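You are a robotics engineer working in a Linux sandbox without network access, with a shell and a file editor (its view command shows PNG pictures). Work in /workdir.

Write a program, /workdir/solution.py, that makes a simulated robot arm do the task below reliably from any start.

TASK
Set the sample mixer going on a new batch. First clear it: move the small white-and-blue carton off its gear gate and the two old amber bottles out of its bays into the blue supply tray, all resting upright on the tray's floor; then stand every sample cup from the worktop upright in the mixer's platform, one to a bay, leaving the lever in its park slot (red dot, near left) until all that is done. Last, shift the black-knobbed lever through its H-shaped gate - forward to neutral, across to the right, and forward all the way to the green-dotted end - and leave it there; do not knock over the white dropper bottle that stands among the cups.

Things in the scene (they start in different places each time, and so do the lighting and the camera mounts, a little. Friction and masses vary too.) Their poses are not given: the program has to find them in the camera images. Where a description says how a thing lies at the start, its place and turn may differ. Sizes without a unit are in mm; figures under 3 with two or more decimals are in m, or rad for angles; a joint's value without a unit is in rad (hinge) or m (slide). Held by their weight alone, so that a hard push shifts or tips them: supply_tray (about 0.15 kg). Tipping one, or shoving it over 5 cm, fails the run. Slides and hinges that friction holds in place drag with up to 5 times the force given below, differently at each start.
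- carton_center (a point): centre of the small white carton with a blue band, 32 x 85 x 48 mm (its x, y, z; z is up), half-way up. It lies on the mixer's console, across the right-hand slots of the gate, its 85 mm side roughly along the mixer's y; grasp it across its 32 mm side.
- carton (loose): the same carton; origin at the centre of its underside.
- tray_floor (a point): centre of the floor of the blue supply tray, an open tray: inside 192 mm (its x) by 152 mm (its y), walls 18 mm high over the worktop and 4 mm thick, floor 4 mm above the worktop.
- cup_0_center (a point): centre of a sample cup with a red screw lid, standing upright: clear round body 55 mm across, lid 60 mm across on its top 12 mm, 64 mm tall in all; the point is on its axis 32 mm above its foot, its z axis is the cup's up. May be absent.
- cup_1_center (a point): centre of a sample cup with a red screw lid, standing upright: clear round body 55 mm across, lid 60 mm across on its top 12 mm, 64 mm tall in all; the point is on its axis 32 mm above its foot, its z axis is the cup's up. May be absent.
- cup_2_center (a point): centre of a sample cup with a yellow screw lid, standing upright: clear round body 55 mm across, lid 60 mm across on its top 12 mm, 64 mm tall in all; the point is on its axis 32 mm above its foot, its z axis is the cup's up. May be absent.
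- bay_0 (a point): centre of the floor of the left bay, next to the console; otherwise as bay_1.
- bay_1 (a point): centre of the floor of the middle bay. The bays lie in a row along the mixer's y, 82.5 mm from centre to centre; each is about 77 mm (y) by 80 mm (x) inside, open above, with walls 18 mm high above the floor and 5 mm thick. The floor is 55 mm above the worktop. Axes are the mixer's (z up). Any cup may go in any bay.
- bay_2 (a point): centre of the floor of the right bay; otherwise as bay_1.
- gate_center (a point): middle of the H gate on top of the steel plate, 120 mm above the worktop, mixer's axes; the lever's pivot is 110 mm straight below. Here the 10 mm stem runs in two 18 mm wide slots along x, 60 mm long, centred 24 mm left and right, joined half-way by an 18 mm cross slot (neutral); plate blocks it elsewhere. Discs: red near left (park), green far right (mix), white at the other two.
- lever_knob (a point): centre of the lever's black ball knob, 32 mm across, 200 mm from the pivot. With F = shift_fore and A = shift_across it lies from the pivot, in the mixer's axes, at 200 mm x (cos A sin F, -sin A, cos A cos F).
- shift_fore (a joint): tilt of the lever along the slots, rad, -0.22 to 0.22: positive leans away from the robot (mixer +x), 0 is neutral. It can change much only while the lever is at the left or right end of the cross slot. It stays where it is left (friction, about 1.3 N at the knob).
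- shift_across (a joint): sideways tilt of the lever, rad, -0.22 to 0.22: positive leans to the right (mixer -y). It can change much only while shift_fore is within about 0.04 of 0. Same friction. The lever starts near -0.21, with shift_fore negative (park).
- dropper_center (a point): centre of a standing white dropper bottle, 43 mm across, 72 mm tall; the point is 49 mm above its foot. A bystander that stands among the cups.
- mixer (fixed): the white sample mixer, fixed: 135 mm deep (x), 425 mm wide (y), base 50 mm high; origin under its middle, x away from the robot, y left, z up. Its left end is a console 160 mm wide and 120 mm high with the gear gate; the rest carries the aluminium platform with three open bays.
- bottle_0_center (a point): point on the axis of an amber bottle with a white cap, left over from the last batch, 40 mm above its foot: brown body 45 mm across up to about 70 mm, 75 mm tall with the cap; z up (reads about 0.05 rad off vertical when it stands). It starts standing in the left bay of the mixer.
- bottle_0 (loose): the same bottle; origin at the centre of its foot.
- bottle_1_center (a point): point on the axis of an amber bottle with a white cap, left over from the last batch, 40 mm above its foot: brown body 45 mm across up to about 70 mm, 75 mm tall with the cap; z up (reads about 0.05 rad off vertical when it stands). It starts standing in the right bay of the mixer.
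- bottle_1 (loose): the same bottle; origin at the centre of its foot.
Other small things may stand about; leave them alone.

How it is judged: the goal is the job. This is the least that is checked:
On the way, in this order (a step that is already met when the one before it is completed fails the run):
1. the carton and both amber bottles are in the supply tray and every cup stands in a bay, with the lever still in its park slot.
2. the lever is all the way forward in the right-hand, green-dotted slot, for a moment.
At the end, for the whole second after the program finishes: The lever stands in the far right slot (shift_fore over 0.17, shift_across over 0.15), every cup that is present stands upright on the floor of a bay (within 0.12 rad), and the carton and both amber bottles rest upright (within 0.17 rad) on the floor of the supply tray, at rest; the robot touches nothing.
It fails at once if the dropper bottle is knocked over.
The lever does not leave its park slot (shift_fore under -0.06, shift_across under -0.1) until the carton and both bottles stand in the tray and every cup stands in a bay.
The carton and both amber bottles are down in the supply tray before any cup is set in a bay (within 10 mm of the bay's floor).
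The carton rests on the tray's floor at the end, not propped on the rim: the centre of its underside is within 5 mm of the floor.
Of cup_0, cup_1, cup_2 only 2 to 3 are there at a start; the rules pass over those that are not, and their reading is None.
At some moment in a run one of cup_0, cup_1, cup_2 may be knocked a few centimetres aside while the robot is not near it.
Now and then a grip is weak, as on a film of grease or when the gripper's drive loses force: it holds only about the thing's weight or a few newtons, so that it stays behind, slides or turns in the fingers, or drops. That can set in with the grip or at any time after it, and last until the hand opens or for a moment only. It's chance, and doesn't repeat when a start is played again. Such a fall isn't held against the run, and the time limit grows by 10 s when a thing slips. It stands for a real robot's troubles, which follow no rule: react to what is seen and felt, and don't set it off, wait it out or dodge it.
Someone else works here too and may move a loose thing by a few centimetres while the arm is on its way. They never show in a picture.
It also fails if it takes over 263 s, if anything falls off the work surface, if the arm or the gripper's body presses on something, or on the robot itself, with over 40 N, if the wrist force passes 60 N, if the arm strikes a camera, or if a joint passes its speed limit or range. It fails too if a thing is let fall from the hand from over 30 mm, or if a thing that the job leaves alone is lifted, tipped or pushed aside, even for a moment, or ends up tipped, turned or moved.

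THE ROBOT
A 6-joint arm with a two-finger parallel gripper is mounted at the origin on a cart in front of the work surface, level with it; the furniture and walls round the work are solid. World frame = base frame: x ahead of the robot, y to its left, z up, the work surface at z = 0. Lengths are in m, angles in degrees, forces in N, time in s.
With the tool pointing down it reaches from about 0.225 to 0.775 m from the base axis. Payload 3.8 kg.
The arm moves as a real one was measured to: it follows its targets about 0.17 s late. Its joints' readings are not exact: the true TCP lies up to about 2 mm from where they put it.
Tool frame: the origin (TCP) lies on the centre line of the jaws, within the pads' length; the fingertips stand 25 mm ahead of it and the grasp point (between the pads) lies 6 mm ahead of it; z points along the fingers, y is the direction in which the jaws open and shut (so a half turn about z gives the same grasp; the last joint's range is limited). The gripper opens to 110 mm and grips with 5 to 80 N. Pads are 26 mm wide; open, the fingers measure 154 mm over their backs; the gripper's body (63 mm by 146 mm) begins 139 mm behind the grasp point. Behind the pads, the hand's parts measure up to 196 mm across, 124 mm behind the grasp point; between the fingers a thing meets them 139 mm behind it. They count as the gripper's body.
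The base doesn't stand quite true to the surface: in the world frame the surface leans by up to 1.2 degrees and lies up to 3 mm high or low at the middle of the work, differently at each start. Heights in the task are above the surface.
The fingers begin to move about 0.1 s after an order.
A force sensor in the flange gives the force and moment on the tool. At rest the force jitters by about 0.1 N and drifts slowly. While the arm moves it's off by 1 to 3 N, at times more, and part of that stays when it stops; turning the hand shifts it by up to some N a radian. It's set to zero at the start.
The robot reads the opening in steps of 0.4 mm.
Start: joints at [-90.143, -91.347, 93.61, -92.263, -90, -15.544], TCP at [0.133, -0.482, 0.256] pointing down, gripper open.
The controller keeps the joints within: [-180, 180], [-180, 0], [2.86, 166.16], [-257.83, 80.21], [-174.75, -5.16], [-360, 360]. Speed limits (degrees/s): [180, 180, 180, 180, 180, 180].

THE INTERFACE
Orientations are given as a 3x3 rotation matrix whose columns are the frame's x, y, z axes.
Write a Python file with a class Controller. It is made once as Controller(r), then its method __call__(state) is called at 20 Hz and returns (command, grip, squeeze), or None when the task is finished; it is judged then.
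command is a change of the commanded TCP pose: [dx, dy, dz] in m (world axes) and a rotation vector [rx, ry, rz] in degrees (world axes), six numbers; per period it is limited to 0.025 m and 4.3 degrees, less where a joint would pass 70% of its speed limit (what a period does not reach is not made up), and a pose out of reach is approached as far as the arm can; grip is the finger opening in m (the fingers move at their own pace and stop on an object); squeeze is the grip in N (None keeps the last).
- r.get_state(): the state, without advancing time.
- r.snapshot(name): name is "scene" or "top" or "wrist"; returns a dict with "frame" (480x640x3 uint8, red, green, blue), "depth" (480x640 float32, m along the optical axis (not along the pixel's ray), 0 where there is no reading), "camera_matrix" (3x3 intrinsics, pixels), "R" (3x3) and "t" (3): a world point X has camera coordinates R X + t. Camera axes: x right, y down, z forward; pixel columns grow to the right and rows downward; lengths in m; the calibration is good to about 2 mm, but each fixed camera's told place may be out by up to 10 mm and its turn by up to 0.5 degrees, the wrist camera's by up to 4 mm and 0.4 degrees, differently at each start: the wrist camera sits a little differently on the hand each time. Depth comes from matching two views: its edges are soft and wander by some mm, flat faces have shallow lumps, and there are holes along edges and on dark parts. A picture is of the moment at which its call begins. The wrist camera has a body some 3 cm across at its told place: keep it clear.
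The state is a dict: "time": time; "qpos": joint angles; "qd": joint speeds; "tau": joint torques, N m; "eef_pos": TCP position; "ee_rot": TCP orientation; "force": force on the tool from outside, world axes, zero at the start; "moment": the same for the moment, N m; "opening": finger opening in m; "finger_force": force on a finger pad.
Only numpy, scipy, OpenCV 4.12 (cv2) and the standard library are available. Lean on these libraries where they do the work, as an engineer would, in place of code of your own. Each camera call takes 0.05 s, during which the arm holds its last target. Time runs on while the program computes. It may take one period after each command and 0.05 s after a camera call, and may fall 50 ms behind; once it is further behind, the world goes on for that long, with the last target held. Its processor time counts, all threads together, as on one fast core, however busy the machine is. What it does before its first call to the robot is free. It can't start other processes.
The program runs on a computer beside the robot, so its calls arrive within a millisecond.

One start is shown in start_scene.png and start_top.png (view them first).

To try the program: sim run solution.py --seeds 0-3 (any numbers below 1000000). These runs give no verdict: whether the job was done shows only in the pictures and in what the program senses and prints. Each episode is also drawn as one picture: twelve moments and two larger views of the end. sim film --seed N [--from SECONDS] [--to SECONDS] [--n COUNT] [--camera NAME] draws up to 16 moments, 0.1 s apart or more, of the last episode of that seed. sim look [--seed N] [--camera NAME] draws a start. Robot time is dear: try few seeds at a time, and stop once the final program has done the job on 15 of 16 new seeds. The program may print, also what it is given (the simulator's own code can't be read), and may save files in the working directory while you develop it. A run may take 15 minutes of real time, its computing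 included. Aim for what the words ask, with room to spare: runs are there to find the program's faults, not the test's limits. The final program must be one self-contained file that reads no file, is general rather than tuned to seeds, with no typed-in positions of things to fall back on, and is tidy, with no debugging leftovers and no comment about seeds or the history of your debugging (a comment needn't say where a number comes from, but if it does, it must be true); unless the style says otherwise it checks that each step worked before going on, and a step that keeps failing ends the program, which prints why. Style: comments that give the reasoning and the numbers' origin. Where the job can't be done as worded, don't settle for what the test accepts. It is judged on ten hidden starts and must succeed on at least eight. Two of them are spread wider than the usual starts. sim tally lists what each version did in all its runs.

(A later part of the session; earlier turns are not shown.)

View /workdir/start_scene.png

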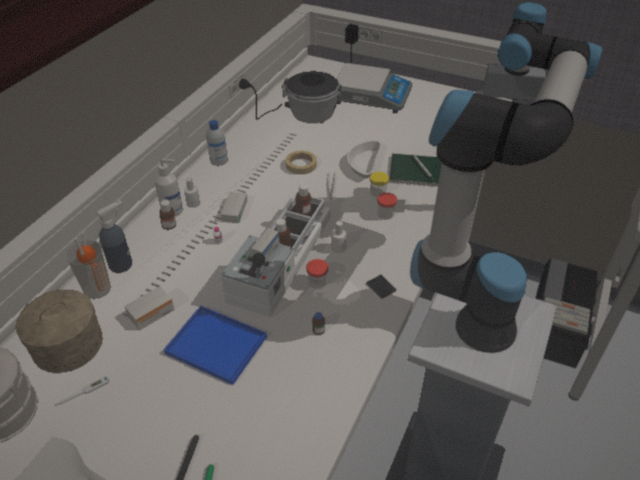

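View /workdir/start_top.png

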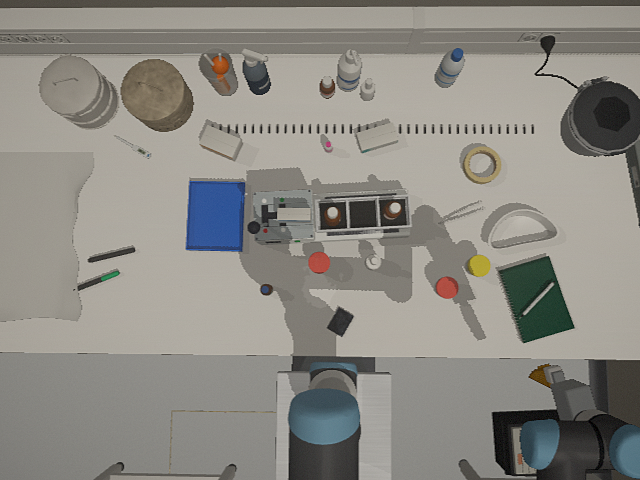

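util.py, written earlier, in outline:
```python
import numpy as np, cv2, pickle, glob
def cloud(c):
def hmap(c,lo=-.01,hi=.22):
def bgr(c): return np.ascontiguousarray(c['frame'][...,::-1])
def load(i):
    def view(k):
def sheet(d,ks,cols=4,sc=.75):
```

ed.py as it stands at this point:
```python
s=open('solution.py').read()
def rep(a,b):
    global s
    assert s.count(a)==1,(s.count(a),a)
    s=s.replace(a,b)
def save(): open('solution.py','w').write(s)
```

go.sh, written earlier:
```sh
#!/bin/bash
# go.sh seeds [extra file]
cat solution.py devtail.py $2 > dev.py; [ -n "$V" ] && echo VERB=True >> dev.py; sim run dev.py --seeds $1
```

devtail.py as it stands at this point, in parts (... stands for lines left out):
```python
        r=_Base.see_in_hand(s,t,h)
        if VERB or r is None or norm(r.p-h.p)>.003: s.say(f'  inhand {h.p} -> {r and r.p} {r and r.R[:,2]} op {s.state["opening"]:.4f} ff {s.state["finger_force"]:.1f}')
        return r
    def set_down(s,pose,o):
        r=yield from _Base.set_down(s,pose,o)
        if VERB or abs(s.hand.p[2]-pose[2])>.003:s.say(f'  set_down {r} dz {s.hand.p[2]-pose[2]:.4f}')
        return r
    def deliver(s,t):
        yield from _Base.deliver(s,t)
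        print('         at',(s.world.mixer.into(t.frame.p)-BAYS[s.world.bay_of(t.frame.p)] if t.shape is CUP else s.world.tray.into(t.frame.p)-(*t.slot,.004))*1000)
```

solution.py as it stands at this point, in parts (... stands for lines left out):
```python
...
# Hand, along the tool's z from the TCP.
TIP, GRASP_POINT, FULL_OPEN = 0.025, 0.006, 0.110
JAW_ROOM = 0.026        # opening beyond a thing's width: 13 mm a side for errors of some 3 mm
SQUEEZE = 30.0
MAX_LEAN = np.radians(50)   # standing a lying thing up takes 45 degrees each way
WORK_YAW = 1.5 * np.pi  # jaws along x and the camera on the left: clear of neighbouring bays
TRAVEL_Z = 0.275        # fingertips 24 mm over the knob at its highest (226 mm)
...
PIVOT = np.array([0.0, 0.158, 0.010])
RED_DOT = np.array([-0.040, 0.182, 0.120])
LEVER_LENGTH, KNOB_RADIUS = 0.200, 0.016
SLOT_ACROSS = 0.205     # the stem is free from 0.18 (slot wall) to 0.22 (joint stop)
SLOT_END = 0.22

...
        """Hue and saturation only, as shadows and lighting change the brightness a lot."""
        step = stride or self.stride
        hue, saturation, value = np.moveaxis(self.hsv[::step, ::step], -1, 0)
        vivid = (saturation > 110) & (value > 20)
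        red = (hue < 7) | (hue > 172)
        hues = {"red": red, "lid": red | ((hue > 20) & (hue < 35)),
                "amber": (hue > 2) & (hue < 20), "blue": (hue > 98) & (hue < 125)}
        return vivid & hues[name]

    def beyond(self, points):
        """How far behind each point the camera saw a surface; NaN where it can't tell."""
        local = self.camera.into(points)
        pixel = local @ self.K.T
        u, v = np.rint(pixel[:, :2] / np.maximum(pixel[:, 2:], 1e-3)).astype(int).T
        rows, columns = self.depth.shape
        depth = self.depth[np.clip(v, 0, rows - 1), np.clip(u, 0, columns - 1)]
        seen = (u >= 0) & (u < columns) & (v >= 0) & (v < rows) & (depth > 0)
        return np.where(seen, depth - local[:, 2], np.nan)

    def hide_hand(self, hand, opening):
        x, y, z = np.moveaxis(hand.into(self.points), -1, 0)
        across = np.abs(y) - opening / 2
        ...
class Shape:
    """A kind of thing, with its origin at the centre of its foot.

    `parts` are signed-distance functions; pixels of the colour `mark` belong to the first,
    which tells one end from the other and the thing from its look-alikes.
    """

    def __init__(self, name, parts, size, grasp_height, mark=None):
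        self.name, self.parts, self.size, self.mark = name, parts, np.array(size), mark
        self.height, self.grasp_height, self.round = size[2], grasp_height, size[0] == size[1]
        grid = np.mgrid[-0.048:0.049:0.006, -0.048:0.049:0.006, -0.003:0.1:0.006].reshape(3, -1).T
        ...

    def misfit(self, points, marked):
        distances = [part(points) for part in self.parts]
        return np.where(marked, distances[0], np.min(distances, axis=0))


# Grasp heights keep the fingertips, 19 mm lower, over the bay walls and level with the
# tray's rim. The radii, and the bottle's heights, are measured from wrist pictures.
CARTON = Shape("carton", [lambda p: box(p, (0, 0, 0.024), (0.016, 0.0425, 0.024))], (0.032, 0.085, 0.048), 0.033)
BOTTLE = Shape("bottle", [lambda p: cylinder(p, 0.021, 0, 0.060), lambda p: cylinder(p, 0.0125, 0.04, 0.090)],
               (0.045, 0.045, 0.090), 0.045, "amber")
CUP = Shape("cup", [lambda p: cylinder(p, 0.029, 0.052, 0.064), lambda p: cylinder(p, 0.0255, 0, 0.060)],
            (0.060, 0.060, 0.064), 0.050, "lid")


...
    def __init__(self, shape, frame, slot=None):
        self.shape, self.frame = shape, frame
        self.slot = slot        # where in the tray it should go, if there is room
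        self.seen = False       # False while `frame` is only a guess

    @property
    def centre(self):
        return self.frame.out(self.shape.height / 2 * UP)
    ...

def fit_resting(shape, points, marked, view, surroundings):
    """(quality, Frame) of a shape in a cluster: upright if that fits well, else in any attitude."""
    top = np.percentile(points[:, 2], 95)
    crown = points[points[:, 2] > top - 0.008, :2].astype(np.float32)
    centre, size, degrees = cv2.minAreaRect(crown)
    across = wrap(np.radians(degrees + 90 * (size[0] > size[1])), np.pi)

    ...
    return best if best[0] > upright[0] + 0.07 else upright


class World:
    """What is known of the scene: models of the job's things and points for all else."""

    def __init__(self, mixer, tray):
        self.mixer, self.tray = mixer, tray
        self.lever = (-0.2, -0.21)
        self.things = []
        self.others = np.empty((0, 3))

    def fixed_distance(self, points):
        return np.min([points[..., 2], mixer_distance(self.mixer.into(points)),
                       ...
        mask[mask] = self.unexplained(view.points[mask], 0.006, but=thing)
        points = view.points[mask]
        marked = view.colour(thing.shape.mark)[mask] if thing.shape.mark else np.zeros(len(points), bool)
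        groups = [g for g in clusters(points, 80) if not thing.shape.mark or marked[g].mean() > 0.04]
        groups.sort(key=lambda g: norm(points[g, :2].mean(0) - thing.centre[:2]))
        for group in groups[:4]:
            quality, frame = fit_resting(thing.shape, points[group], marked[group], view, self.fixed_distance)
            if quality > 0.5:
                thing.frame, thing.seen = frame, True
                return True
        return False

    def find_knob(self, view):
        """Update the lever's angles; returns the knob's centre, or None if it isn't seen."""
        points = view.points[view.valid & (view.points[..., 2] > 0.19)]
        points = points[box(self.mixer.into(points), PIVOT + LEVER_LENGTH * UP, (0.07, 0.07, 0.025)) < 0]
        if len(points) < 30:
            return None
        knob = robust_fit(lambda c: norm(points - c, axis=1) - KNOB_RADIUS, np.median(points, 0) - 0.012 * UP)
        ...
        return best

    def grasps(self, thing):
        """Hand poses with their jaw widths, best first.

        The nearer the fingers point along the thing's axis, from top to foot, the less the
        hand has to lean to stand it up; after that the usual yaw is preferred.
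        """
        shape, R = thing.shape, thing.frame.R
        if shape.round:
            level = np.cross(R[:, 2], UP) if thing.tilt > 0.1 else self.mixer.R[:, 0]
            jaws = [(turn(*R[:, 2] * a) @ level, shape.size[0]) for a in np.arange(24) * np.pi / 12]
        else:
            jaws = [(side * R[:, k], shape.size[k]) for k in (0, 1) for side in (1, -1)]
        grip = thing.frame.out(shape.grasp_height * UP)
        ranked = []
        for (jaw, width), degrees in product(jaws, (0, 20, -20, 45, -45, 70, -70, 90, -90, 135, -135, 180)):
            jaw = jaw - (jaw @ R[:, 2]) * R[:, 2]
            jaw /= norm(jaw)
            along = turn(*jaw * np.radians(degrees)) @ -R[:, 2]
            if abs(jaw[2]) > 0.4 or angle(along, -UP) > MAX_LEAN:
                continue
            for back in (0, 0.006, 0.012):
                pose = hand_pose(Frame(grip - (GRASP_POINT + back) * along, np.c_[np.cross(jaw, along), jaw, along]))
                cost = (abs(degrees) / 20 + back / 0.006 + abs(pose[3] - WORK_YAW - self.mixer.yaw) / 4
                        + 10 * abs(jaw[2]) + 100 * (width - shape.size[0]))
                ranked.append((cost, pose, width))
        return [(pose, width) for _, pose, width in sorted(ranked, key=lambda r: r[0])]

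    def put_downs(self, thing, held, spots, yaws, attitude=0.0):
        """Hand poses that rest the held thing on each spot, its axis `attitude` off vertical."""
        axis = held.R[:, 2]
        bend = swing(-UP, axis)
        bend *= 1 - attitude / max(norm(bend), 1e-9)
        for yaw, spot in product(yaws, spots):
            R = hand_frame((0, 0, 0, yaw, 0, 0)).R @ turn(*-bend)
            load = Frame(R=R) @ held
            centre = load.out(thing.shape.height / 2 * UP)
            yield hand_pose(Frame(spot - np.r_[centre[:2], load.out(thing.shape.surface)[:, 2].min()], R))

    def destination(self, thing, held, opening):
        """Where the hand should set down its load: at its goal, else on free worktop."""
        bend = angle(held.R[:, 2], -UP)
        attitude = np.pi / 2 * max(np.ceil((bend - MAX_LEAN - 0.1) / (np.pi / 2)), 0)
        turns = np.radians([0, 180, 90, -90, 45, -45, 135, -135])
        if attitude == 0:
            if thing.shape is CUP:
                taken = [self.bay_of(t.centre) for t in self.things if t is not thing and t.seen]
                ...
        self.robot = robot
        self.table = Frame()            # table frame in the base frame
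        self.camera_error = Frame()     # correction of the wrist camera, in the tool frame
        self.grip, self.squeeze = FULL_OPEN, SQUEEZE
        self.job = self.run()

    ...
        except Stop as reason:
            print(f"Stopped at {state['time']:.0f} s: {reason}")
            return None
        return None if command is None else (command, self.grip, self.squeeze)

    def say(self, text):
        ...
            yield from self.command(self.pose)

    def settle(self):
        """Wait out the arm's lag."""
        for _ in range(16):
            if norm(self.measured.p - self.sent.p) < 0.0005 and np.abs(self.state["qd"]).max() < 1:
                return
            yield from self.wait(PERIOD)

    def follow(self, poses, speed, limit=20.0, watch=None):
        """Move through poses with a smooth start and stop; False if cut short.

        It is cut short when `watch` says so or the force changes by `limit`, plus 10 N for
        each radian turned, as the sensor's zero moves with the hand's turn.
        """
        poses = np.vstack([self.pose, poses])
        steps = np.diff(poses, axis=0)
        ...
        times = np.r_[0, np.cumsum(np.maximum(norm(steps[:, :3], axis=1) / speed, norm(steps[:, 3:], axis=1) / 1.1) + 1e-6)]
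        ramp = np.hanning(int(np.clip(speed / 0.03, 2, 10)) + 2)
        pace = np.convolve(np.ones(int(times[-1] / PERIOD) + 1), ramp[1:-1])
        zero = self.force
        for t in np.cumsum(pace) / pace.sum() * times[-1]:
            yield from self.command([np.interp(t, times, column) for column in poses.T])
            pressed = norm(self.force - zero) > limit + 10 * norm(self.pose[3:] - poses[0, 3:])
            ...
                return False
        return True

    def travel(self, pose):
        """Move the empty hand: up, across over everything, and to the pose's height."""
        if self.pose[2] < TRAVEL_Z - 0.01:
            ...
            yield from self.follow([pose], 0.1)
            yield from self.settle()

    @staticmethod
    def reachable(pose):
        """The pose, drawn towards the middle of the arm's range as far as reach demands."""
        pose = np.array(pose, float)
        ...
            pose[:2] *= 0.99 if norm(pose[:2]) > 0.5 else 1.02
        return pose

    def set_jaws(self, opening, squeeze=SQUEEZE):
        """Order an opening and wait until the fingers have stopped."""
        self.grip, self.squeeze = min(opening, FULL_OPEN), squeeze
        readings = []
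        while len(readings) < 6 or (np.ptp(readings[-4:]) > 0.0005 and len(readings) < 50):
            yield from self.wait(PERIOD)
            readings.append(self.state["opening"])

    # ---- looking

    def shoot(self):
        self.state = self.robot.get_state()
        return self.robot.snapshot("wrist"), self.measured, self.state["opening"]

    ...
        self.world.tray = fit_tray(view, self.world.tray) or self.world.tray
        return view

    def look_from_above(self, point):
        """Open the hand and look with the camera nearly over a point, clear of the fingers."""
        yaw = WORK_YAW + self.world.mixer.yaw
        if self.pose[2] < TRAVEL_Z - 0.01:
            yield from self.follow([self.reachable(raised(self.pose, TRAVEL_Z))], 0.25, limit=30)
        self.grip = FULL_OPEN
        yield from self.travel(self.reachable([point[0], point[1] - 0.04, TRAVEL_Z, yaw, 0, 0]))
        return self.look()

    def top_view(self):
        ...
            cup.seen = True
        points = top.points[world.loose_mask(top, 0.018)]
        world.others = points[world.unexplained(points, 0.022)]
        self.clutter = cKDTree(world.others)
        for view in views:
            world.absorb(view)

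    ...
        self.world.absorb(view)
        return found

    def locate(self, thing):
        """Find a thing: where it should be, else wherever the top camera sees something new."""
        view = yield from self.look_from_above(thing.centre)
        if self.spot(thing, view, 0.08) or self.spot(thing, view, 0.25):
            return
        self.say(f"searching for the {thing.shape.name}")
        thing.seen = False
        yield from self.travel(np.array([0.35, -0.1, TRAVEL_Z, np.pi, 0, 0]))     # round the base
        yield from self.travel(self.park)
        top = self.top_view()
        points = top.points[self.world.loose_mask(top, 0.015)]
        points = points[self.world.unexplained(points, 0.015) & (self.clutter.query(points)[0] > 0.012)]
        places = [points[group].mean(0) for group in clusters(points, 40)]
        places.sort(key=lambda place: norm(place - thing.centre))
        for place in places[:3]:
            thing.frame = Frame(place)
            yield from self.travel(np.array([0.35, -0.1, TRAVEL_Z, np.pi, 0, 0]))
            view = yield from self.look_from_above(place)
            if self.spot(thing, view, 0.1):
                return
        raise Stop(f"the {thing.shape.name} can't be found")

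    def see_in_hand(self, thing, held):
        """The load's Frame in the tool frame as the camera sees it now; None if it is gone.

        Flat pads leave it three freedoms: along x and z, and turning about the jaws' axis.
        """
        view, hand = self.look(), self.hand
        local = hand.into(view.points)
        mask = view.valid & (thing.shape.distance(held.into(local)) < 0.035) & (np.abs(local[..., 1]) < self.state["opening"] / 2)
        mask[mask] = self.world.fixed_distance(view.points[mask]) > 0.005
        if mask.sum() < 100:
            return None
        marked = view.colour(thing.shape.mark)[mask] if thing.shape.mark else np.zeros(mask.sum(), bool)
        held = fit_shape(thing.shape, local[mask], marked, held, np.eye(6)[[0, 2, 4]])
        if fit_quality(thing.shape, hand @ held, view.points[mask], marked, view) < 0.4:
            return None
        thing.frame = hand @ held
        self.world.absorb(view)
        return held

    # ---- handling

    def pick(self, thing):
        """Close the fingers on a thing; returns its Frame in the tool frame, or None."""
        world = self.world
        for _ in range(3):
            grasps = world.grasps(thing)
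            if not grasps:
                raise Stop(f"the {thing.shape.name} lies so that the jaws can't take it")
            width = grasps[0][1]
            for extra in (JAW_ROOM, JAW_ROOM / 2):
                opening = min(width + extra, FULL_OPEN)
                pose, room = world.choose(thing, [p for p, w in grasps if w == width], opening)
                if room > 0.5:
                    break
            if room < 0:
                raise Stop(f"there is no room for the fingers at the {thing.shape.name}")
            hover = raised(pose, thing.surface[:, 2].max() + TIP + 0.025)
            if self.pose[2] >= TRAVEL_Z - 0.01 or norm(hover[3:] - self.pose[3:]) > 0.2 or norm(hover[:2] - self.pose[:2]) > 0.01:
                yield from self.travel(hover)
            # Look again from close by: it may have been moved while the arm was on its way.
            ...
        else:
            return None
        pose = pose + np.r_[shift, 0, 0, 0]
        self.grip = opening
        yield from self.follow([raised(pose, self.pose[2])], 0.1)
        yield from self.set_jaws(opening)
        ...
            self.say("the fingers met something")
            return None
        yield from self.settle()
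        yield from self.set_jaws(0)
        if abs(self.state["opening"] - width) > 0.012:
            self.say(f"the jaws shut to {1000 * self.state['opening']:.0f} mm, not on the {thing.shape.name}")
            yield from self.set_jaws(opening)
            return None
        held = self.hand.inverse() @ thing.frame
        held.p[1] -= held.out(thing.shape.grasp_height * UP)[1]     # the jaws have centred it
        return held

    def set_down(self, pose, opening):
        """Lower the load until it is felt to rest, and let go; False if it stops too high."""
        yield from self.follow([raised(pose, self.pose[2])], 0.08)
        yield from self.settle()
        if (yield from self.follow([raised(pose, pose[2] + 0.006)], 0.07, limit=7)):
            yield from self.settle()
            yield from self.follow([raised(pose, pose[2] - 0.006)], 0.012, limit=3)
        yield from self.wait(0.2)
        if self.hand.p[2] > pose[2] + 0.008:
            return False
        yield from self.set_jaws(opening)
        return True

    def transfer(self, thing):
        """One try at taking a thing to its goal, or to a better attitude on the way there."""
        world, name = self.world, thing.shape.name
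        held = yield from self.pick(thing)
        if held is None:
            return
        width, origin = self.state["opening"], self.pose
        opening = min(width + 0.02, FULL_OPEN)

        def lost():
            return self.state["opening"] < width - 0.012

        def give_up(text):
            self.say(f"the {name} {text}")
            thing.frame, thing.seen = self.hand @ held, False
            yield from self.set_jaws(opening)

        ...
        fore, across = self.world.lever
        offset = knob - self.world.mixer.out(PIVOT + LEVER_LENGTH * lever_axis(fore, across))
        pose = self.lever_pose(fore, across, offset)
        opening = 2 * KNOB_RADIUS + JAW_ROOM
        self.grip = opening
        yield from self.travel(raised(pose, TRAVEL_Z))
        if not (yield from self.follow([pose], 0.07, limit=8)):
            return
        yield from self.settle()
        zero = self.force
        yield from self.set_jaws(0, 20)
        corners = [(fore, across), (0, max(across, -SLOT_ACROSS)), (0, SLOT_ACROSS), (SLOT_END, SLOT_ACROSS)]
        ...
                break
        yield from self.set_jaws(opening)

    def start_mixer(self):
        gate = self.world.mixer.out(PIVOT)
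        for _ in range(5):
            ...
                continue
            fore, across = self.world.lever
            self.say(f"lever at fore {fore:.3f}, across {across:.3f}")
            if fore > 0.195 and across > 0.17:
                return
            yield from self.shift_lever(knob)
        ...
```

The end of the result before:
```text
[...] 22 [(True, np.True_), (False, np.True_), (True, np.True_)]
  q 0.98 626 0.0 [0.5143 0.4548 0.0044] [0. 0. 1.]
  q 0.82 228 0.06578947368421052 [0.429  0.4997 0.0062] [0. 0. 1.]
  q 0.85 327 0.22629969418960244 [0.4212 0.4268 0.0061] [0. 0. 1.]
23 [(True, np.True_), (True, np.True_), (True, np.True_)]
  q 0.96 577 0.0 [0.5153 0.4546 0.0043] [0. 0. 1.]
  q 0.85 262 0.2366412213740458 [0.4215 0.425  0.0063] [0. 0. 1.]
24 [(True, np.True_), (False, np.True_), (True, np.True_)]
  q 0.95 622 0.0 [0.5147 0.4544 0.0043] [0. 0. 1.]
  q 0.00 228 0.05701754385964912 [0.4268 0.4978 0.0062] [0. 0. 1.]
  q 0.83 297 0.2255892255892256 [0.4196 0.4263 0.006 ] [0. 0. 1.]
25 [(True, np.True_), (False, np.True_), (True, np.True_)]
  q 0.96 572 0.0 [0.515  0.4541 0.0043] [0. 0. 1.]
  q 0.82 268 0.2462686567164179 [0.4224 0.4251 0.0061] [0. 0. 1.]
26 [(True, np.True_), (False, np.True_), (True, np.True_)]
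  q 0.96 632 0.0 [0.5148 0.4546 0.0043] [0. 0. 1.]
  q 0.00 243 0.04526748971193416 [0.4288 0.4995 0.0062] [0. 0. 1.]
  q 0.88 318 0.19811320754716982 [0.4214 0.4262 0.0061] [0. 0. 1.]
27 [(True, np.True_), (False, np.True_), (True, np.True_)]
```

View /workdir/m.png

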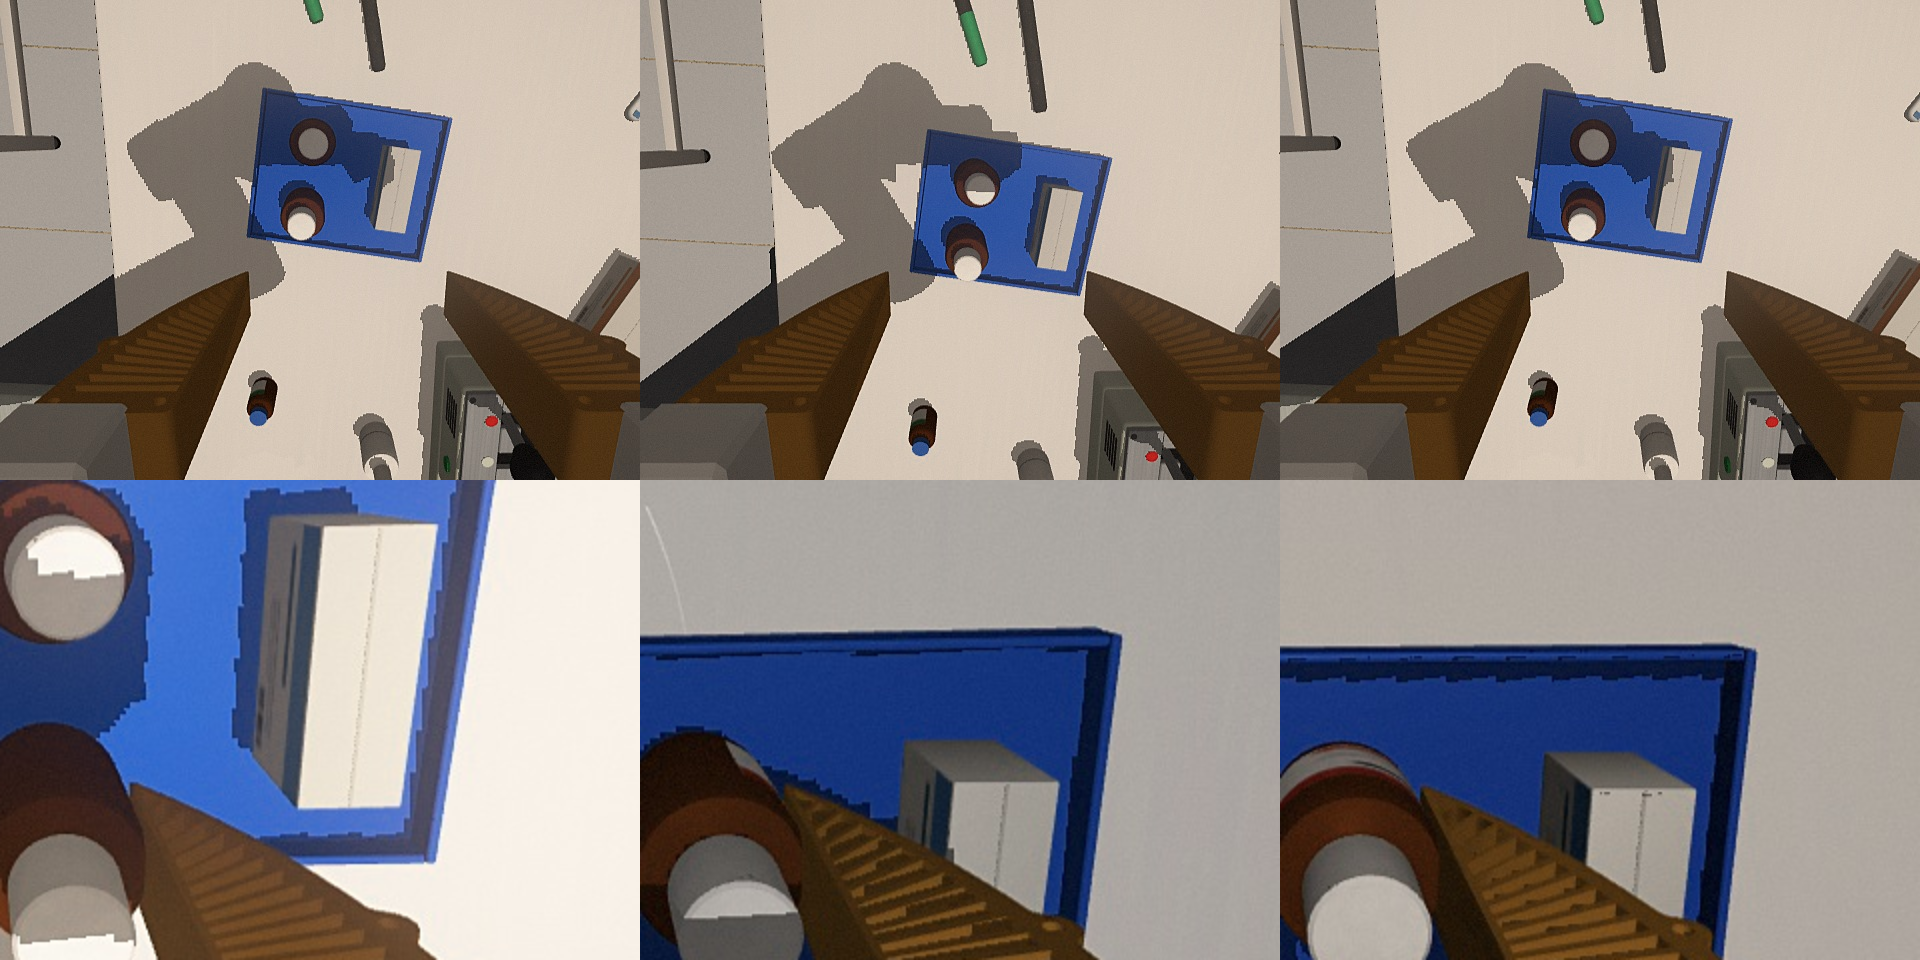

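```bash
cd /workdir; python3 -c "
from util import *
import solution as S
for i,t in((22462778,(57,60)),(22462789,(56,58)),(22462777,(63,66))):
  d,C,W,view=load(i)
  for k in between(d,*t)[:1]+[2]:
    v=view(k);m=W.loose_mask(v,.006);P=v.points[m];H=v.hsv[::2,::2][m]
    for g in S.clusters(P,80):
        top=P[g,2].max();s=g[P[g,2]<top-.022]
        if len(s)>20:print(i,k,P[g].mean(0).round(2),round(top,3),len(g),len(s),np.percentile((H[s]+[20,0,0])%[180,256,256]-[20,0,0],[20,50,80],axis=0).T.astype(int).tolist())
"
```

```text
22462778 21 [0.38 0.2  0.04] 0.063 194 88 [[10, 13, 23], [45, 135, 201], [28, 38, 87]]
22462778 21 [0.42 0.43 0.08] 0.098 246 118 [[-5, -2, 5], [67, 77, 96], [47, 51, 60]]
22462778 21 [0.42 0.5  0.09] 0.098 208 73 [[-6, -2, 4], [61, 81, 108], [45, 54, 79]]
22462778 21 [0.51 0.46 0.05] 0.055 714 49 [[-6, 112, 128], [11, 16, 26], [70, 77, 80]]
22462778 21 [0.52 0.14 0.05] 0.099 405 339 [[14, 16, 17], [39, 43, 47], [86, 93, 119]]
22462778 21 [0.76 0.32 0.02] 0.047 279 151 [[14, 15, 16], [44, 47, 53], [79, 85, 89]]
22462778 2 [0.39 0.19 0.04] 0.064 138 54 [[9, 10, 11], [153, 173, 194], [28, 34, 37]]
22462778 2 [ 0.5  -0.13  0.05] 0.066 693 190 [[13, 13, 15], [45, 46, 48], [103, 105, 109]]
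22462778 2 [0.54 0.13 0.06] 0.1 207 164 [[15, 17, 18], [32, 36, 44], [120, 187, 228]]
22462778 2 [0.67 0.08 0.12] 0.148 538 314 [[9, 12, 14], [85, 97, 136], [48, 53, 78]]
22462778 2 [ 0.68 -0.08  0.09] 0.116 366 215 [[10, 12, 12], [120, 127, 139], [32, 35, 37]]
22462778 2 [0.76 0.29 0.03] 0.046 96 23 [[14, 16, 17], [43, 46, 53], [85, 89, 92]]
22462789 2 [ 0.38 -0.19  0.05] 0.068 575 193 [[6, 10, 24], [9, 15, 19], [79, 82, 84]]
22462789 2 [0.39 0.19 0.05] 0.063 125 34 [[9, 11, 13], [179, 206, 224], [26, 31, 37]]
22462789 2 [ 0.42 -0.09  0.05] 0.067 675 148 [[6, 10, 17], [11, 18, 23], [78, 84, 87]]
22462789 2 [ 0.56 -0.16  0.09] 0.117 377 190 [[2, 8, 17], [14, 26, 139], [64, 94, 103]]
22462789 2 [0.57 0.   0.12] 0.15 467 272 [[10, 11, 12], [182, 200, 217], [37, 62, 75]]
22462777 27 [0.38 0.2  0.04] 0.063 169 71 [[10, 14, 29], [32, 109, 204], [36, 50, 114]]
22462777 27 [0.42 0.09 0.05] 0.066 562 140 [[11, 11, 17], [21, 23, 25], [83, 86, 88]]
22462777 27 [0.44 0.34 0.08] 0.098 271 131 [[10, 11, 12], [194, 207, 221], [48, 66, 76]]
22462777 27 [0.45 0.4  0.08] 0.098 201 85 [[9, 11, 12], [192, 213, 231], [29, 60, 68]]
22462777 27 [0.77 0.32 0.03] 0.048 669 205 [[7, 14, 17], [22, 30, 38], [53, 59, 64]]
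22462777 2 [ 0.39 -0.21  0.03] 0.048 198 108 [[11, 11, 17], [22, 23, 24], [89, 93, 95]]
22462777 2 [0.39 0.19 0.05] 0.064 138 41 [[10, 11, 11], [165, 201, 223], [25, 29, 36]]
22462777 2 [ 0.43 -0.08  0.05] 0.1 410 348 [[14, 16, 17], [19, 21, 26], [100, 124, 217]]
22462777 2 [ 0.55 -0.12  0.1 ] 0.125 561 291 [[10, 11, 12], [193, 206, 224], [35, 39, 44]]
22462777 2 [0.56 0.04 0.13] 0.149 374 175 [[9, 11, 12], [193, 204, 219], [53, 79, 90]]
```

```bash
cd /workdir; python3 - <<'E'
from ed import *
import ed
def between(a,b,new):
    i=ed.s.index(a);j=ed.s.index(b,i);ed.s=ed.s[:i]+new+ed.s[j:]
rep("SQUEEZE = 30.0\n","SQUEEZE = 20.0          # ample for loads of 1 to 2 N, and lets a load slide before the wrist is strained\nEMPTY = 0.010           # jaws shut further than this hold nothing\n")
between('        vivid = (saturation > 110)','    def beyond','''        red = (hue < 7) | (hue > 168)
        # Glare washes amber out to a saturation of 60; white in warm light stays under 55.
        hues, least = {"red": (red, 110), "lid": (red | ((hue > 20) & (hue < 35)), 110),
                       "amber": (red | (hue < 20), 60), "blue": ((hue > 98) & (hue < 125), 110)}[name]
        return hues & (saturation > least) & (value > 20)

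    def project(self, points):
        """Pixel indices of points, their depths, and which of them are in the picture."""
        local = self.camera.into(points)
        pixel = local @ self.K.T
        vu = np.rint(pixel[:, 1::-1] / np.maximum(pixel[:, 2:], 1e-3)).astype(int)
        clipped = np.clip(vu, 0, np.array(self.depth.shape) - 1)
        return tuple(clipped.T), local[:, 2], np.all(vu == clipped, axis=1)

''')
between('        local = self.camera.into(points)\n        pixel = local @ self.K.T\n        u, v','    def hide_hand','''        pixels, depth, inside = self.project(points)
        return np.where(inside & (self.depth[pixels] > 0), self.depth[pixels] - depth, np.nan)

''')
rep('''    `parts` are signed-distance functions; pixels of the colour `mark` belong to the first,
    which tells one end from the other and the thing from its look-alikes.
''','''    `parts` are signed-distance functions. Pixels of the colour `mark` belong to the first
    part (which has no others, if `plain`); that tells one end from the other and the thing
    from its look-alikes.
''')
rep("grasp_height, mark=None):","grasp_height, mark=None, plain=False):")
rep("self.name, self.parts, self.size, self.mark = name, parts, np.array(size), mark","self.name, self.parts, self.size, self.mark, self.plain = name, parts, np.array(size), mark, plain")
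rep("np.where(marked, distances[0], np.min(distances, axis=0))","np.where(marked, distances[0], np.min(distances[1:] if self.plain else distances, axis=0))")
rep("cylinder(p, 0.021, 0, 0.060), lambda p: cylinder(p, 0.0125, 0.04, 0.090)],\n               (0.045, 0.045, 0.090)","cylinder(p, 0.021, 0, 0.062), lambda p: cylinder(p, 0.0125, 0.04, 0.092)],\n               (0.045, 0.045, 0.092)")
rep('''cylinder(p, 0.0255, 0, 0.060)],
            (0.060, 0.060, 0.064), 0.050, "lid")''','''cylinder(p, 0.0255, 0, 0.054)],
            (0.060, 0.060, 0.064), 0.050, "lid", plain=True)''')
rep('''    top = np.percentile(points[:, 2], 95)
    crown = points[points[:, 2] > top - 0.008, :2].astype(np.float32)
''','''    crown = points[marked] if shape.plain else points
    top = np.percentile(crown[:, 2], 95)
    crown = crown[crown[:, 2] > top - 0.008, :2].astype(np.float32)
''')
rep('''class World:
''','''def band_is_up(frame, view):
    """Whether the carton's dark blue band runs along the top of this pose; None if not in sight.

    A box fits as well upside down, and the band along the top of its long sides is all
    that tells the two apart.
    """
    side = np.sign(frame.into(view.camera.p)[0])
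    if angle(side * frame.R[:, 0], view.camera.p - frame.p) > 1.2:
        return None
    brightness = []
    for z in (0.041, 0.007):
        strip = frame.out([(side * 0.016, y, z) for y in np.linspace(-0.03, 0.03, 21)])
        brightness.append(np.median(view.hsv[view.project(strip)[0]][:, 2]) + 1.0)
    contrast = np.log(brightness[1] / brightness[0])
    return None if abs(contrast) < 0.15 else contrast > 0


class World:
''')
rep('''        self.others = np.empty((0, 3))
''','''        self.others = np.empty((0, 3))      # points of all that no model accounts for
        self.clutter = cKDTree(self.others)     # where the bystanders stood at the start
''')
rep('''        groups = [g for g in clusters(points, 80) if not thing.shape.mark or marked[g].mean() > 0.04]
''','''        known = self.clutter.query(points, distance_upper_bound=0.012)[0] < 0.012
        groups = [g for g in clusters(points, 80)
                  if known[g].mean() < 0.7 and (not thing.shape.mark or marked[g].mean() > 0.04)]
''')
rep('''            if quality > 0.5:
                thing.frame, thing.seen = frame, True
                return True
''','''            if quality > 0.5:
                if thing.shape is CARTON:
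                    flipped = frame @ Frame(CARTON.height * UP, turn(np.pi, 0, 0))
                    band = band_is_up(frame, view)
                    keep = frame.R[:, 2] @ thing.frame.R[:, 2] > -0.7 if band is None else band
                    frame = frame if keep else flipped
                    thing.tumbled &= band is None
                thing.frame, thing.seen = frame, True
                return True
''')
rep('''        self.seen = False       # False while `frame` is only a guess
''','''        self.seen = False       # False while `frame` is only a guess
        self.tumbled = False    # it fell, and which end is its top hasn't been seen since
''')
rep("        self.clutter = cKDTree(world.others)\n","        world.clutter = cKDTree(world.others[box(mixer.into(world.others)[:, :2], 0, (0.0675, 0.2125)) > 0])\n")
# grasps
between('        shape, R = thing.shape, thing.frame.R\n','    def put_downs','''        shape, R = thing.shape, thing.frame.R
        if shape.round:
            level = np.cross(R[:, 2], UP) / np.sin(thing.tilt) if thing.tilt > 0.1 else np.cross(self.mixer.R[:, 1], R[:, 2])
            sides = [(turn(*R[:, 2] * a) @ level / norm(level), shape.size[0]) for a in np.arange(24) * np.pi / 12]
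        else:
            sides = [(sign * R[:, k], shape.size[k]) for k in (0, 1) for sign in (1, -1)]
        options = [(jaw, width, turn(*jaw * bend) @ -R[:, 2], shape.grasp_height, abs(bend))
                   for jaw, width in sides
                   for bend in np.radians([0, 20, -20, 45, -45, 70, -70, 90, -90, 135, -135, 180])]
        if abs(R[2, 2]) < 0.4:      # lying: as a last resort, take it by its ends
            along = R[2, 2] * R[:, 2] - UP
            options += [(sign * R[:, 2], shape.height, along / norm(along), shape.height / 2, np.pi) for sign in (1, -1)]
        ranked = {}
        for (jaw, width, along, height, bend), back in product(options, (0, 0.006, 0.012, 0.018)):
            if abs(jaw[2]) < 0.4 and angle(along, -UP) < MAX_LEAN and back < (0.02 if shape is CARTON else 0.015):
                tcp = thing.frame.out(height * UP) - (GRASP_POINT + back) * along
                pose = hand_pose(Frame(tcp, np.c_[np.cross(jaw, along), jaw, along]))
                cost = 4 * bend + back / 0.006 + 10 * abs(jaw[2]) + abs(pose[3] - WORK_YAW - self.mixer.yaw) / 4
                ranked.setdefault(width, []).append((cost, pose))
        for poses in ranked.values():
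            poses.sort(key=lambda ranking: ranking[0])
        return {width: [pose for _, pose in poses] for width, poses in ranked.items()}

    def best_grasp(self, thing):
        """(pose, jaw width, opening on the way down), opening less where it is tight."""
        options = []
        for (width, poses), extra in product(self.grasps(thing).items(), (JAW_ROOM, JAW_ROOM / 2)):
            opening = min(width + extra, FULL_OPEN)
            pose, room = self.choose(thing, poses, opening)
            options.append((room, pose, width, opening))
            if room > 0.5:
                break
        room, *grasp = max(options, key=lambda option: option[0], default=(-1,))
        if room < 0:
            raise Stop(f"there is no room for the fingers at the {thing.shape.name}")
        return grasp

''')
rep('"""Hand poses with their jaw widths, best first.','"""For each jaw width, the hand poses that grasp a thing, best first.')
rep('''        """Wait out the arm's lag."""
''','''        """Wait out the arm's lag. If it stays short, the controller cut some steps: start afresh."""
''')
rep('''                return
            yield from self.wait(PERIOD)

    def follow''','''                return
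            yield from self.wait(PERIOD)
        if norm(self.measured.p - self.sent.p) > 0.002:
            pose = hand_pose(self.hand)
            pose[3] = self.pose[3] + wrap(pose[3] - self.pose[3])
            self.sent, self.pose = self.measured, pose

    def follow''')
between('    def travel(self, pose):','    @staticmethod\n    def reachable','''    def rise(self):
        if self.pose[2] < TRAVEL_Z - 0.01:
            yield from self.follow([self.reachable(raised(self.pose, TRAVEL_Z))], 0.25, limit=30)

    def travel(self, pose):
        """Move the empty hand: up, over everything in an arc round the base, and down."""
        yield from self.rise()
        way = np.linspace(self.pose, self.reachable(raised(pose, max(pose[2], TRAVEL_Z))), 20)
        radius = np.linspace(*norm(way[[0, -1], :2], axis=1), 20)
        way[:, :2] *= (radius / norm(way[:, :2], axis=1))[:, None]
        for leg in (way, [pose], [pose]):      # the repeat makes up for steps cut short
            if norm(leg[-1] - self.pose) > 1e-4 and not (yield from self.follow(leg, 0.3)):
                raise Stop("the hand met something on its way")
            if norm(pose - self.pose) < 1e-4:
                yield from self.settle()

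''')
rep('''    def look_from_above(self, point):
        """Open the hand and look with the camera nearly over a point, clear of the fingers."""
        yaw = WORK_YAW + self.world.mixer.yaw
        if self.pose[2] < TRAVEL_Z - 0.01:
            yield from self.follow([self.reachable(raised(self.pose, TRAVEL_Z))], 0.25, limit=30)
        self.grip = FULL_OPEN
        yield from self.travel(self.reachable([point[0], point[1] - 0.04, TRAVEL_Z, yaw, 0, 0]))
''','''    def look_from_above(self, point, yaw=None):
        """Open the hand and look with the camera nearly over a point, clear of the fingers."""
        yaw = WORK_YAW + self.world.mixer.yaw if yaw is None else yaw
        yield from self.rise()
        self.grip = FULL_OPEN
        x, y = point[:2] + 0.04 * np.array([np.cos(yaw), np.sin(yaw)])
        yield from self.travel(self.reachable([x, y, TRAVEL_Z, yaw, 0, 0]))
''')
between('    def locate(self, thing):','    # ---- handling','''    def locate(self, thing):
        """Find a thing where it should be or near there, else search for it."""
        view = yield from self.look_from_above(thing.centre)
        if not (self.spot(thing, view, 0.08) or self.spot(thing, view, 0.25)):
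            yield from self.search(thing)
        if thing.shape is CARTON and thing.tumbled:
            yield from self.read_band(thing)

    def search(self, thing):
        """Clear the top camera's view and go to look at whatever is new in it."""
        self.say(f"searching for the {thing.shape.name}")
        world, thing.seen = self.world, False
        yield from self.travel(self.park)
        top = self.top_view()
        points = top.points[world.loose_mask(top, 0.015) & (top.points[..., 2] < 0.19)]
        points = points[world.unexplained(points, 0.015) & (world.clutter.query(points)[0] > 0.012)]
        places = [points[group].mean(0) for group in clusters(points, 40)]
        places.sort(key=lambda place: norm(place - thing.centre))
        for place in places[:3]:
            thing.frame = Frame(place)
            if self.spot(thing, (yield from self.look_from_above(place)), 0.1):
                return
        raise Stop(f"the {thing.shape.name} can't be found")

    def read_band(self, carton):
        """Look at a fallen carton's long sides, from 0.25 m aside, to see which way up it is."""
        across = carton.frame.R[:, 0] * (1, 1, 0)
        yaw = WORK_YAW + wrap(np.arctan2(across[1], across[0]), np.pi)
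        places = [carton.centre + side * 0.25 * across for side in (1, -1)]
        for place in sorted(places, key=lambda place: abs(norm(place) - 0.5)):
            if carton.tumbled and norm(across) > 0.5:
                self.spot(carton, (yield from self.look_from_above(place, yaw)), 0.05)
        carton.tumbled = False
        self.spot(carton, (yield from self.look_from_above(carton.centre)), 0.05)

    def see_in_hand(self, thing, held):
        """The load's Frame in the tool frame as the camera sees it now; None if it doesn't.

        Flat pads leave it three freedoms: along x and z, and turning about the jaws' axis.
        """
        view, hand, shape = self.look(), self.hand, thing.shape
        local = hand.into(view.points)
        mask = view.valid & (shape.distance(held.into(local)) < 0.045) & (np.abs(local[..., 1]) < 0.045)
        points = view.points[mask]
        mask[mask] = (self.world.fixed_distance(points) > 0.005) & self.world.unexplained(points, 0.005, but=thing)
        marked = view.colour(shape.mark)[mask] if shape.mark else np.zeros(mask.sum(), bool)
        best = (0.35, None)
        for slide, spin in product((0, 0.025), (0, 0.6, -0.6)):
            if mask.sum() < 100 or best[0] > 0.7:
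                break
            fit = fit_shape(shape, local[mask], marked, Frame(slide * UP, turn(0, spin, 0)) @ held, np.eye(6)[[0, 2, 4]])
            quality = fit_quality(shape, hand @ fit, view.points[mask], marked, view)
            if quality > best[0] + 0.05:
                best = (quality, fit)
        if best[1]:
            thing.frame, thing.seen = hand @ best[1], True
            self.world.absorb(view)
        return best[1]

''')
between('            grasps = world.grasps(thing)\n','            hover = raised','''            pose, width, opening = world.best_grasp(thing)
''')
rep("held.out(thing.shape.grasp_height * UP)[1]","held.out(thing.shape.height / 2 * UP)[1]")
between('    def set_down(self, pose, opening):','    def deliver','''    def lower(self, pose, watch):
        """Bring the load down until it is felt to rest, at a crawl for the last 6 mm.

        The arm is stiff (some 20 N a millimetre) and late, so it touches at 12 mm/s.
        """
        yield from self.follow([raised(pose, self.pose[2])], 0.08)
        yield from self.settle()
        if watch():
            return
        if (yield from self.follow([raised(pose, min(pose[2] + 0.006, self.pose[2]))], 0.07, limit=7, watch=watch)):
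            yield from self.settle()
            yield from self.follow([raised(pose, pose[2] - 0.006)], 0.012, limit=3, watch=watch)
        yield from self.wait(0.2)

    def transfer(self, thing):
        """One try at taking a thing to its goal, or to a better attitude on the way there."""
        world, name = self.world, thing.shape.name
        held = yield from self.pick(thing)
        if held is None:
            return
        width, origin = self.state["opening"], self.pose
        release = min(width + 0.02, FULL_OPEN)

        def shut():
            return self.state["opening"] < width - 0.006

        def weak():
            return shut() or self.state["finger_force"] < 0.7 * SQUEEZE

        def put_back():
            self.say(f"weak grip on the {name}: putting it back")
            if not shut():
                yield from self.lower(origin, shut)
            thing.frame, thing.tumbled = hand_frame(origin) @ grasped, thing.tumbled or shut()
            yield from self.set_jaws(release)

        # See that it came along before it is taken anywhere.
        grasped = self.see_in_hand(thing, held) or held
        yield from self.follow([raised(origin, origin[2] + 0.015)], 0.08, watch=weak)
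        yield from self.settle()
        held = None if weak() else self.see_in_hand(thing, grasped)
        if held is None or norm(held.p - grasped.p) > 0.006:
            yield from put_back()
            return

        for _ in range(6):
            goal = world.destination(thing, held, release)
            floor = (hand_frame(goal) @ held).out(thing.shape.surface)[:, 2].min()
            arrived = norm(goal[:2] - self.pose[:2]) < 0.012 and norm(goal[3:] - self.pose[3:]) < 0.15
            if arrived:
                yield from self.lower(goal, shut)
            else:
                route = world.route(thing, held, width, self.pose, goal)
                at_origin = norm(self.pose[:2] - origin[:2]) < 0.002 and not (self.pose[3:] - origin[3:]).any()
                clear = yield from self.follow([raised(self.pose, route[0, 2])], 0.15, watch=weak if at_origin else shut)
                if at_origin and weak() and not shut():
                    yield from put_back()
                    return
                if clear:
                    yield from self.follow(route, 0.18, limit=12, watch=shut)
                yield from self.settle()
            if shut():      # it is gone, unless the jaws have caught a narrower part
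                yield from self.set_jaws(0)
                width = self.state["opening"]
                if width < EMPTY:
                    self.say(f"the {name} was dropped")
                    thing.frame, thing.seen, thing.tumbled = self.hand @ held, False, True
                    return
            held = self.see_in_hand(thing, held) or held
            thing.frame = self.hand @ held
            if arrived and thing.surface[:, 2].min() < floor + 0.008:
                yield from self.set_jaws(release)
                return
            if arrived:
                self.say(f"the {name} met something on its way down")
                yield from self.follow([raised(self.pose, self.pose[2] + 0.02)], 0.08, watch=shut)
                yield from self.settle()
        raise Stop(f"the {name} can't be set down")

''')
between('''        zero = self.force
        yield from self.set_jaws(0, 20)''','    def start_mixer','''        yield from self.set_jaws(0)
        legs = [(0, 0.0), (1, SLOT_ACROSS), (0, SLOT_END)]      # (joint, where to)
        if across > 0.17:
            legs = legs[2:]
        for joint, end in legs:
            if not (yield from self.push_lever(joint, end, offset)):
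                break
        yield from self.set_jaws(opening)

    def push_lever(self, joint, end, offset):
        """Move one of the lever's joints to `end`, by sight; False if it doesn't get there.

        The fingers give about 1 mm a newton, so the lever's drag of up to 6.5 N leaves it
        as much as 0.03 rad behind the hand: the hand goes on by what is seen to be missing.
        """
        def move(to):
            angles = self.aim.copy()
            angles[joint] = to
            way = [self.lever_pose(*a, offset) for a in np.linspace(self.aim, angles, 12)]
            self.aim = angles
            free = yield from self.follow(way, 0.035, limit=18, watch=lambda: self.state["opening"] < 0.02)
            yield from self.settle()
            return free

        aim = end + 0.015 * np.sign(end - self.aim[joint])
        for _ in range(3):
            if not (yield from move(aim)) or self.world.find_knob(self.look()) is None:
                return False
            missing = end - self.world.lever[joint]
            self.say(f"push {joint} {aim:.3f} {np.array(self.world.lever)} {self.force}")
            if abs(missing) < 0.008 or (end and missing < 0):
                break
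            aim = np.clip(aim + missing, end - 0.05, end + 0.05)
        yield from move(self.world.lever[joint])     # take the strain out of the fingers
        return abs(missing) < 0.025

''')
rep("        opening = 2 * KNOB_RADIUS + JAW_ROOM\n","        self.aim = np.array([fore, across])\n        opening = 2 * KNOB_RADIUS + JAW_ROOM\n")
rep("SLOT_ACROSS = 0.205 ","SLOT_ACROSS = 0.21  ")
rep("if fore > 0.195 and across > 0.17:","if fore > 0.2 and across > 0.18:")
rep('''    def set_jaws(self, opening, squeeze=SQUEEZE):''','''    def set_jaws(self, opening):''')
rep("self.grip, self.squeeze = min(opening, FULL_OPEN), squeeze","self.grip = opening")
rep("self.grip, self.squeeze = FULL_OPEN, SQUEEZE","self.grip = FULL_OPEN")
rep("(command, self.grip, self.squeeze)","(command, self.grip, SQUEEZE)")
save()
s=open('devtail.py').read()
i=s.index("    def set_down");j=s.index("    def deliver")
s=s[:i]+s[j:]
open('devtail.py','w').write(s)
E
cat > drop.py <<'E'

_D=Controller
class Controller(_D):
    """lets go in mid-carry on purpose, to exercise the recovery"""
    def __init__(s,r):
        _D.__init__(s,r);s.rng=np.random.default_rng();s.n=0;s.done=set();s.timer=None;s.drops=0
    def transfer(s,t):
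        s.cur=t;yield from _D.transfer(s,t)
    def follow(s,poses,speed,limit=20.,watch=None):
        if speed==.18 and id(s.cur) not in s.done and s.cur.shape.name in KINDS and s.drops<MAXD:
            s.done.add(id(s.cur));s.drops+=1
            L=norm(np.diff(poses[:,:3],axis=0),axis=1).sum();s.timer=int(s.rng.uniform(.05,1)*L/.18*20)+1
        return (yield from _D.follow(s,poses,speed,limit,watch))
    def __call__(s,st):
        c=_D.__call__(s,st)
        if c and s.timer is not None:
            s.timer-=1
            if s.timer==0:s.w=st['opening'];print('DROP',st['time'],s.hand.p)
            if -5<s.timer<=0:c=(c[0],s.w+.006,c[2])
        return c
KINDS=('carton','bottle','cup');MAXD=3
E
./go.sh 3-5 drop.py
```

```text
seed 3: ran (138.59 s, 5.49 s of it while the program computed)
  peaks (forces smoothed over 0.04 s; joint_speed as a share of its limit): {'wrist_N': 11.94, 'joint_speed': 0.46}; upsets: ['supply_tray was moved 25 mm at 15.2 s', 'cup_2 knocked at 32.3 s']
  printed:
    mixer [0.6226 0.0468 0.    ] 0.013 cam [-0.0001 -0.0003  0.1002] [ 0.0031 -0.0028  0.0145] [True, True, True]
    DROP 14.85 [0.5967 0.1501 0.1838]
     17.4 s    inhand [-0.0004 -0.      0.0389] -> [ 0.0185 -0.      0.0626] [-0.0514  0.     -0.9987] op 0.0307 ff 18.9
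     25.2 s  carton in place
             at [13.5704 -2.0824  0.4122]
        fit bottle 247 q0.79 [0.6213 0.0485 0.055 ] tilt 0.05
    DROP 35.7917 [0.3342 0.1013 0.0933]
     37.4 s  the bottle was dropped
        fit bottle 194 q0.64 [0.4052 0.4919 0.0048] tilt 0.00
     52.3 s  bottle in place
             at [ 2.2329 -1.6304  0.7625]
        fit bottle 243 q0.66 [ 0.6235 -0.1155  0.0548] tilt 0.00
    DROP 64.0 [0.3313 0.1046 0.0941]
     65.6 s  the bottle was dropped
        fit bottle 461 q0.89 [0.3058 0.1372 0.0005] tilt 0.07
     72.5 s  weak grip on the bottle: putting it back
        fit bottle 169 q0.66 [0.3028 0.138  0.0004] tilt 0.00
        fit bottle 191 q0.68 [0.3982 0.4189 0.0047] tilt 0.00
     88.9 s  bottle in place
             at [-0.6743 -2.8472  0.654 ]
        fit bottle 189 q0.69 [0.4027 0.4925 0.0047] tilt 0.00
    104.2 s  cup in place
             at [-2.7162  1.254   0.4081]
    118.4 s  cup in place
             at [ 1.7039 -1.4898  0.5509]
        fit bottle 188 q0.68 [0.4055 0.4909 0.0047] tilt 0.00
    124.2 s  lever at fore -0.153, across -0.209
    128.6 s  push 0 0.015 [-0.0027 -0.2073] [-5.3047 -1.2144  0.4539]
    132.0 s  push 1 0.225 [0.0002 0.2189] [-1.0559 -0.212  -1.5819]
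    134.2 s  push 0 0.235 [0.2178 0.2181] [-4.3059 -2.1938  0.6096]
    136.8 s  lever at fore 0.222, across 0.217
    136.8 s  done
    saved 22761358_1638
seed 4: ran (93.11 s, 5.91 s of it while the program computed)
  peaks (forces smoothed over 0.04 s; joint_speed as a share of its limit): {'wrist_N': 8.16, 'joint_speed': 0.42}
  printed:
    mixer [0.5721 0.0852 0.    ] -0.068 cam [0.0009 0.0002 0.1002] [ 0.0013 -0.003   0.0192] [True, True, True]
        fit bottle 462 q0.81 [0.5756 0.0826 0.0545] tilt 0.06
     13.5 s  weak grip on the carton: putting it back
    DROP 23.0667 [0.622  0.3725 0.1518]
     24.2 s  the carton was dropped
        fit carton 794 q0.87 [0.5337 0.3982 0.0269] tilt 1.54
        fit carton 839 q0.86 [0.5367 0.3968 0.0274] tilt 1.56
        fit carton 2423 q0.94 [0.5344 0.3954 0.0272] tilt 1.56
        fit carton 816 q0.85 [0.3223 0.3234 0.0164] tilt 1.58
        fit carton 2326 q0.93 [0.3202 0.323  0.0164] tilt 1.57
     57.2 s  carton in place
             at [-67.4032 -28.6474   0.2231]
    DROP 68.3833 [0.5647 0.4888 0.1045]
     70.0 s  the bottle was dropped
        fit bottle 579 q0.98 [0.5357 0.465  0.0291] tilt 1.61
        choose bottle False (array([0.5442, 0.4198, 0.0446, 4.8022, 0.0183, 0.2643]), np.float64(-0.8611090377660816))
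        choose bottle False (array([0.5442, 0.4198, 0.0446, 4.8022, 0.0183, 0.2643]), np.float64(-0.3386592492471479))
        choose bottle False (array([0.5396, 0.4187, 0.0391, 3.2259, 0.0413, 0.0035]), np.float64(0.36266232248509733))
        fit bottle 1667 q0.97 [0.5364 0.4638 0.0282] tilt 1.60
     77.6 s  the jaws shut to 72 mm, not on the bottle
        fit bottle 670 q0.97 [0.5368 0.4533 0.029 ] tilt 1.61
        choose bottle False (array([0.5429, 0.4079, 0.0447, 4.7493, 0.0275, 0.2629]), np.float64(-0.9725724655224087))
        choose bottle False (array([0.5429, 0.4079, 0.0447, 4.7493, 0.0275, 0.2629]), np.float64(-0.4493378810106866))
        choose bottle False (array([0.5382, 0.4067, 0.0453, 3.1737, 0.0368, 0.0012]), np.float64(0.06511853755908116))
        choose bottle False (array([0.5382, 0.4067, 0.0453, 3.1737, 0.0368, 0.0012]), np.float64(0.06511853755908116))
        fit bottle 1635 q0.97 [0.5371 0.4543 0.0282] tilt 1.60
     87.3 s  the jaws shut to 72 mm, not on the bottle
        fit bottle 650 q0.98 [0.5387 0.4324 0.0287] tilt 1.60
        choose bottle False (array([ 0.5309,  0.3835,  0.038 ,  4.657 ,  0.3585, -0.2883]), np.float64(-1.2464493980294924))
        choose bottle False (array([0.5389, 0.3866, 0.0447, 4.6191, 0.0572, 0.2575]), np.float64(-0.9605453241855237))
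        choose bottle False (array([ 0.5341,  0.3861,  0.0452,  6.1856,  0.0324, -0.0032]), np.float64(-3.2470690644026794))
        choose bottle False (array([ 0.5341,  0.3862,  0.0392,  6.1856,  0.0324, -0.0032]), np.float64(-2.8950396837077417))
    Stopped at 91 s: there is no room for the fingers at the bottle
    saved 22761380_1640
seed 5: ran (82.99 s, 6.89 s of it while the program computed)
  peaks (forces smoothed over 0.04 s; joint_speed as a share of its limit): {'wrist_N': 6.44, 'joint_speed': 0.37}; upsets: ['cup_1 knocked at 54.2 s']
  printed:
    mixer [0.6498 0.096  0.    ] -0.034 cam [0.0027 0.0009 0.1   ] [-0.0003 -0.0002  0.0108] [True, True, True]
    DROP 15.7167 [0.5101 0.2751 0.127 ]
     17.3 s  the carton was dropped
        fit carton 799 q0.89 [0.4927 0.2903 0.0162] tilt 1.57
        fit carton 815 q0.90 [0.4926 0.2886 0.0167] tilt 1.58
        fit carton 2425 q0.92 [0.4927 0.2919 0.0174] tilt 1.57
     36.0 s  carton in place
             at [-5.249  -1.5957  0.3591]
    DROP 44.575 [0.5592 0.1411 0.1779]
     46.2 s  the bottle was dropped
        fit bottle 736 q0.98 [0.5207 0.2315 0.0236] tilt 1.58
        fit bottle 1725 q1.00 [0.5213 0.2313 0.0242] tilt 1.58
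        fit bottle 669 q0.94 [0.6422 0.3743 0.0241] tilt 1.58
        fit bottle 1672 q0.98 [0.64   0.3738 0.0247] tilt 1.58
    Stopped at 81 s: the bottle can't be set down
    saved 22761359_1641
seed 3 drawn, picture: /workdir/pics/film_12_3.png
seed 4 drawn, picture: /workdir/pics/film_12_4.png
seed 5 drawn, picture: /workdir/pics/film_12_5.png
3 run
```

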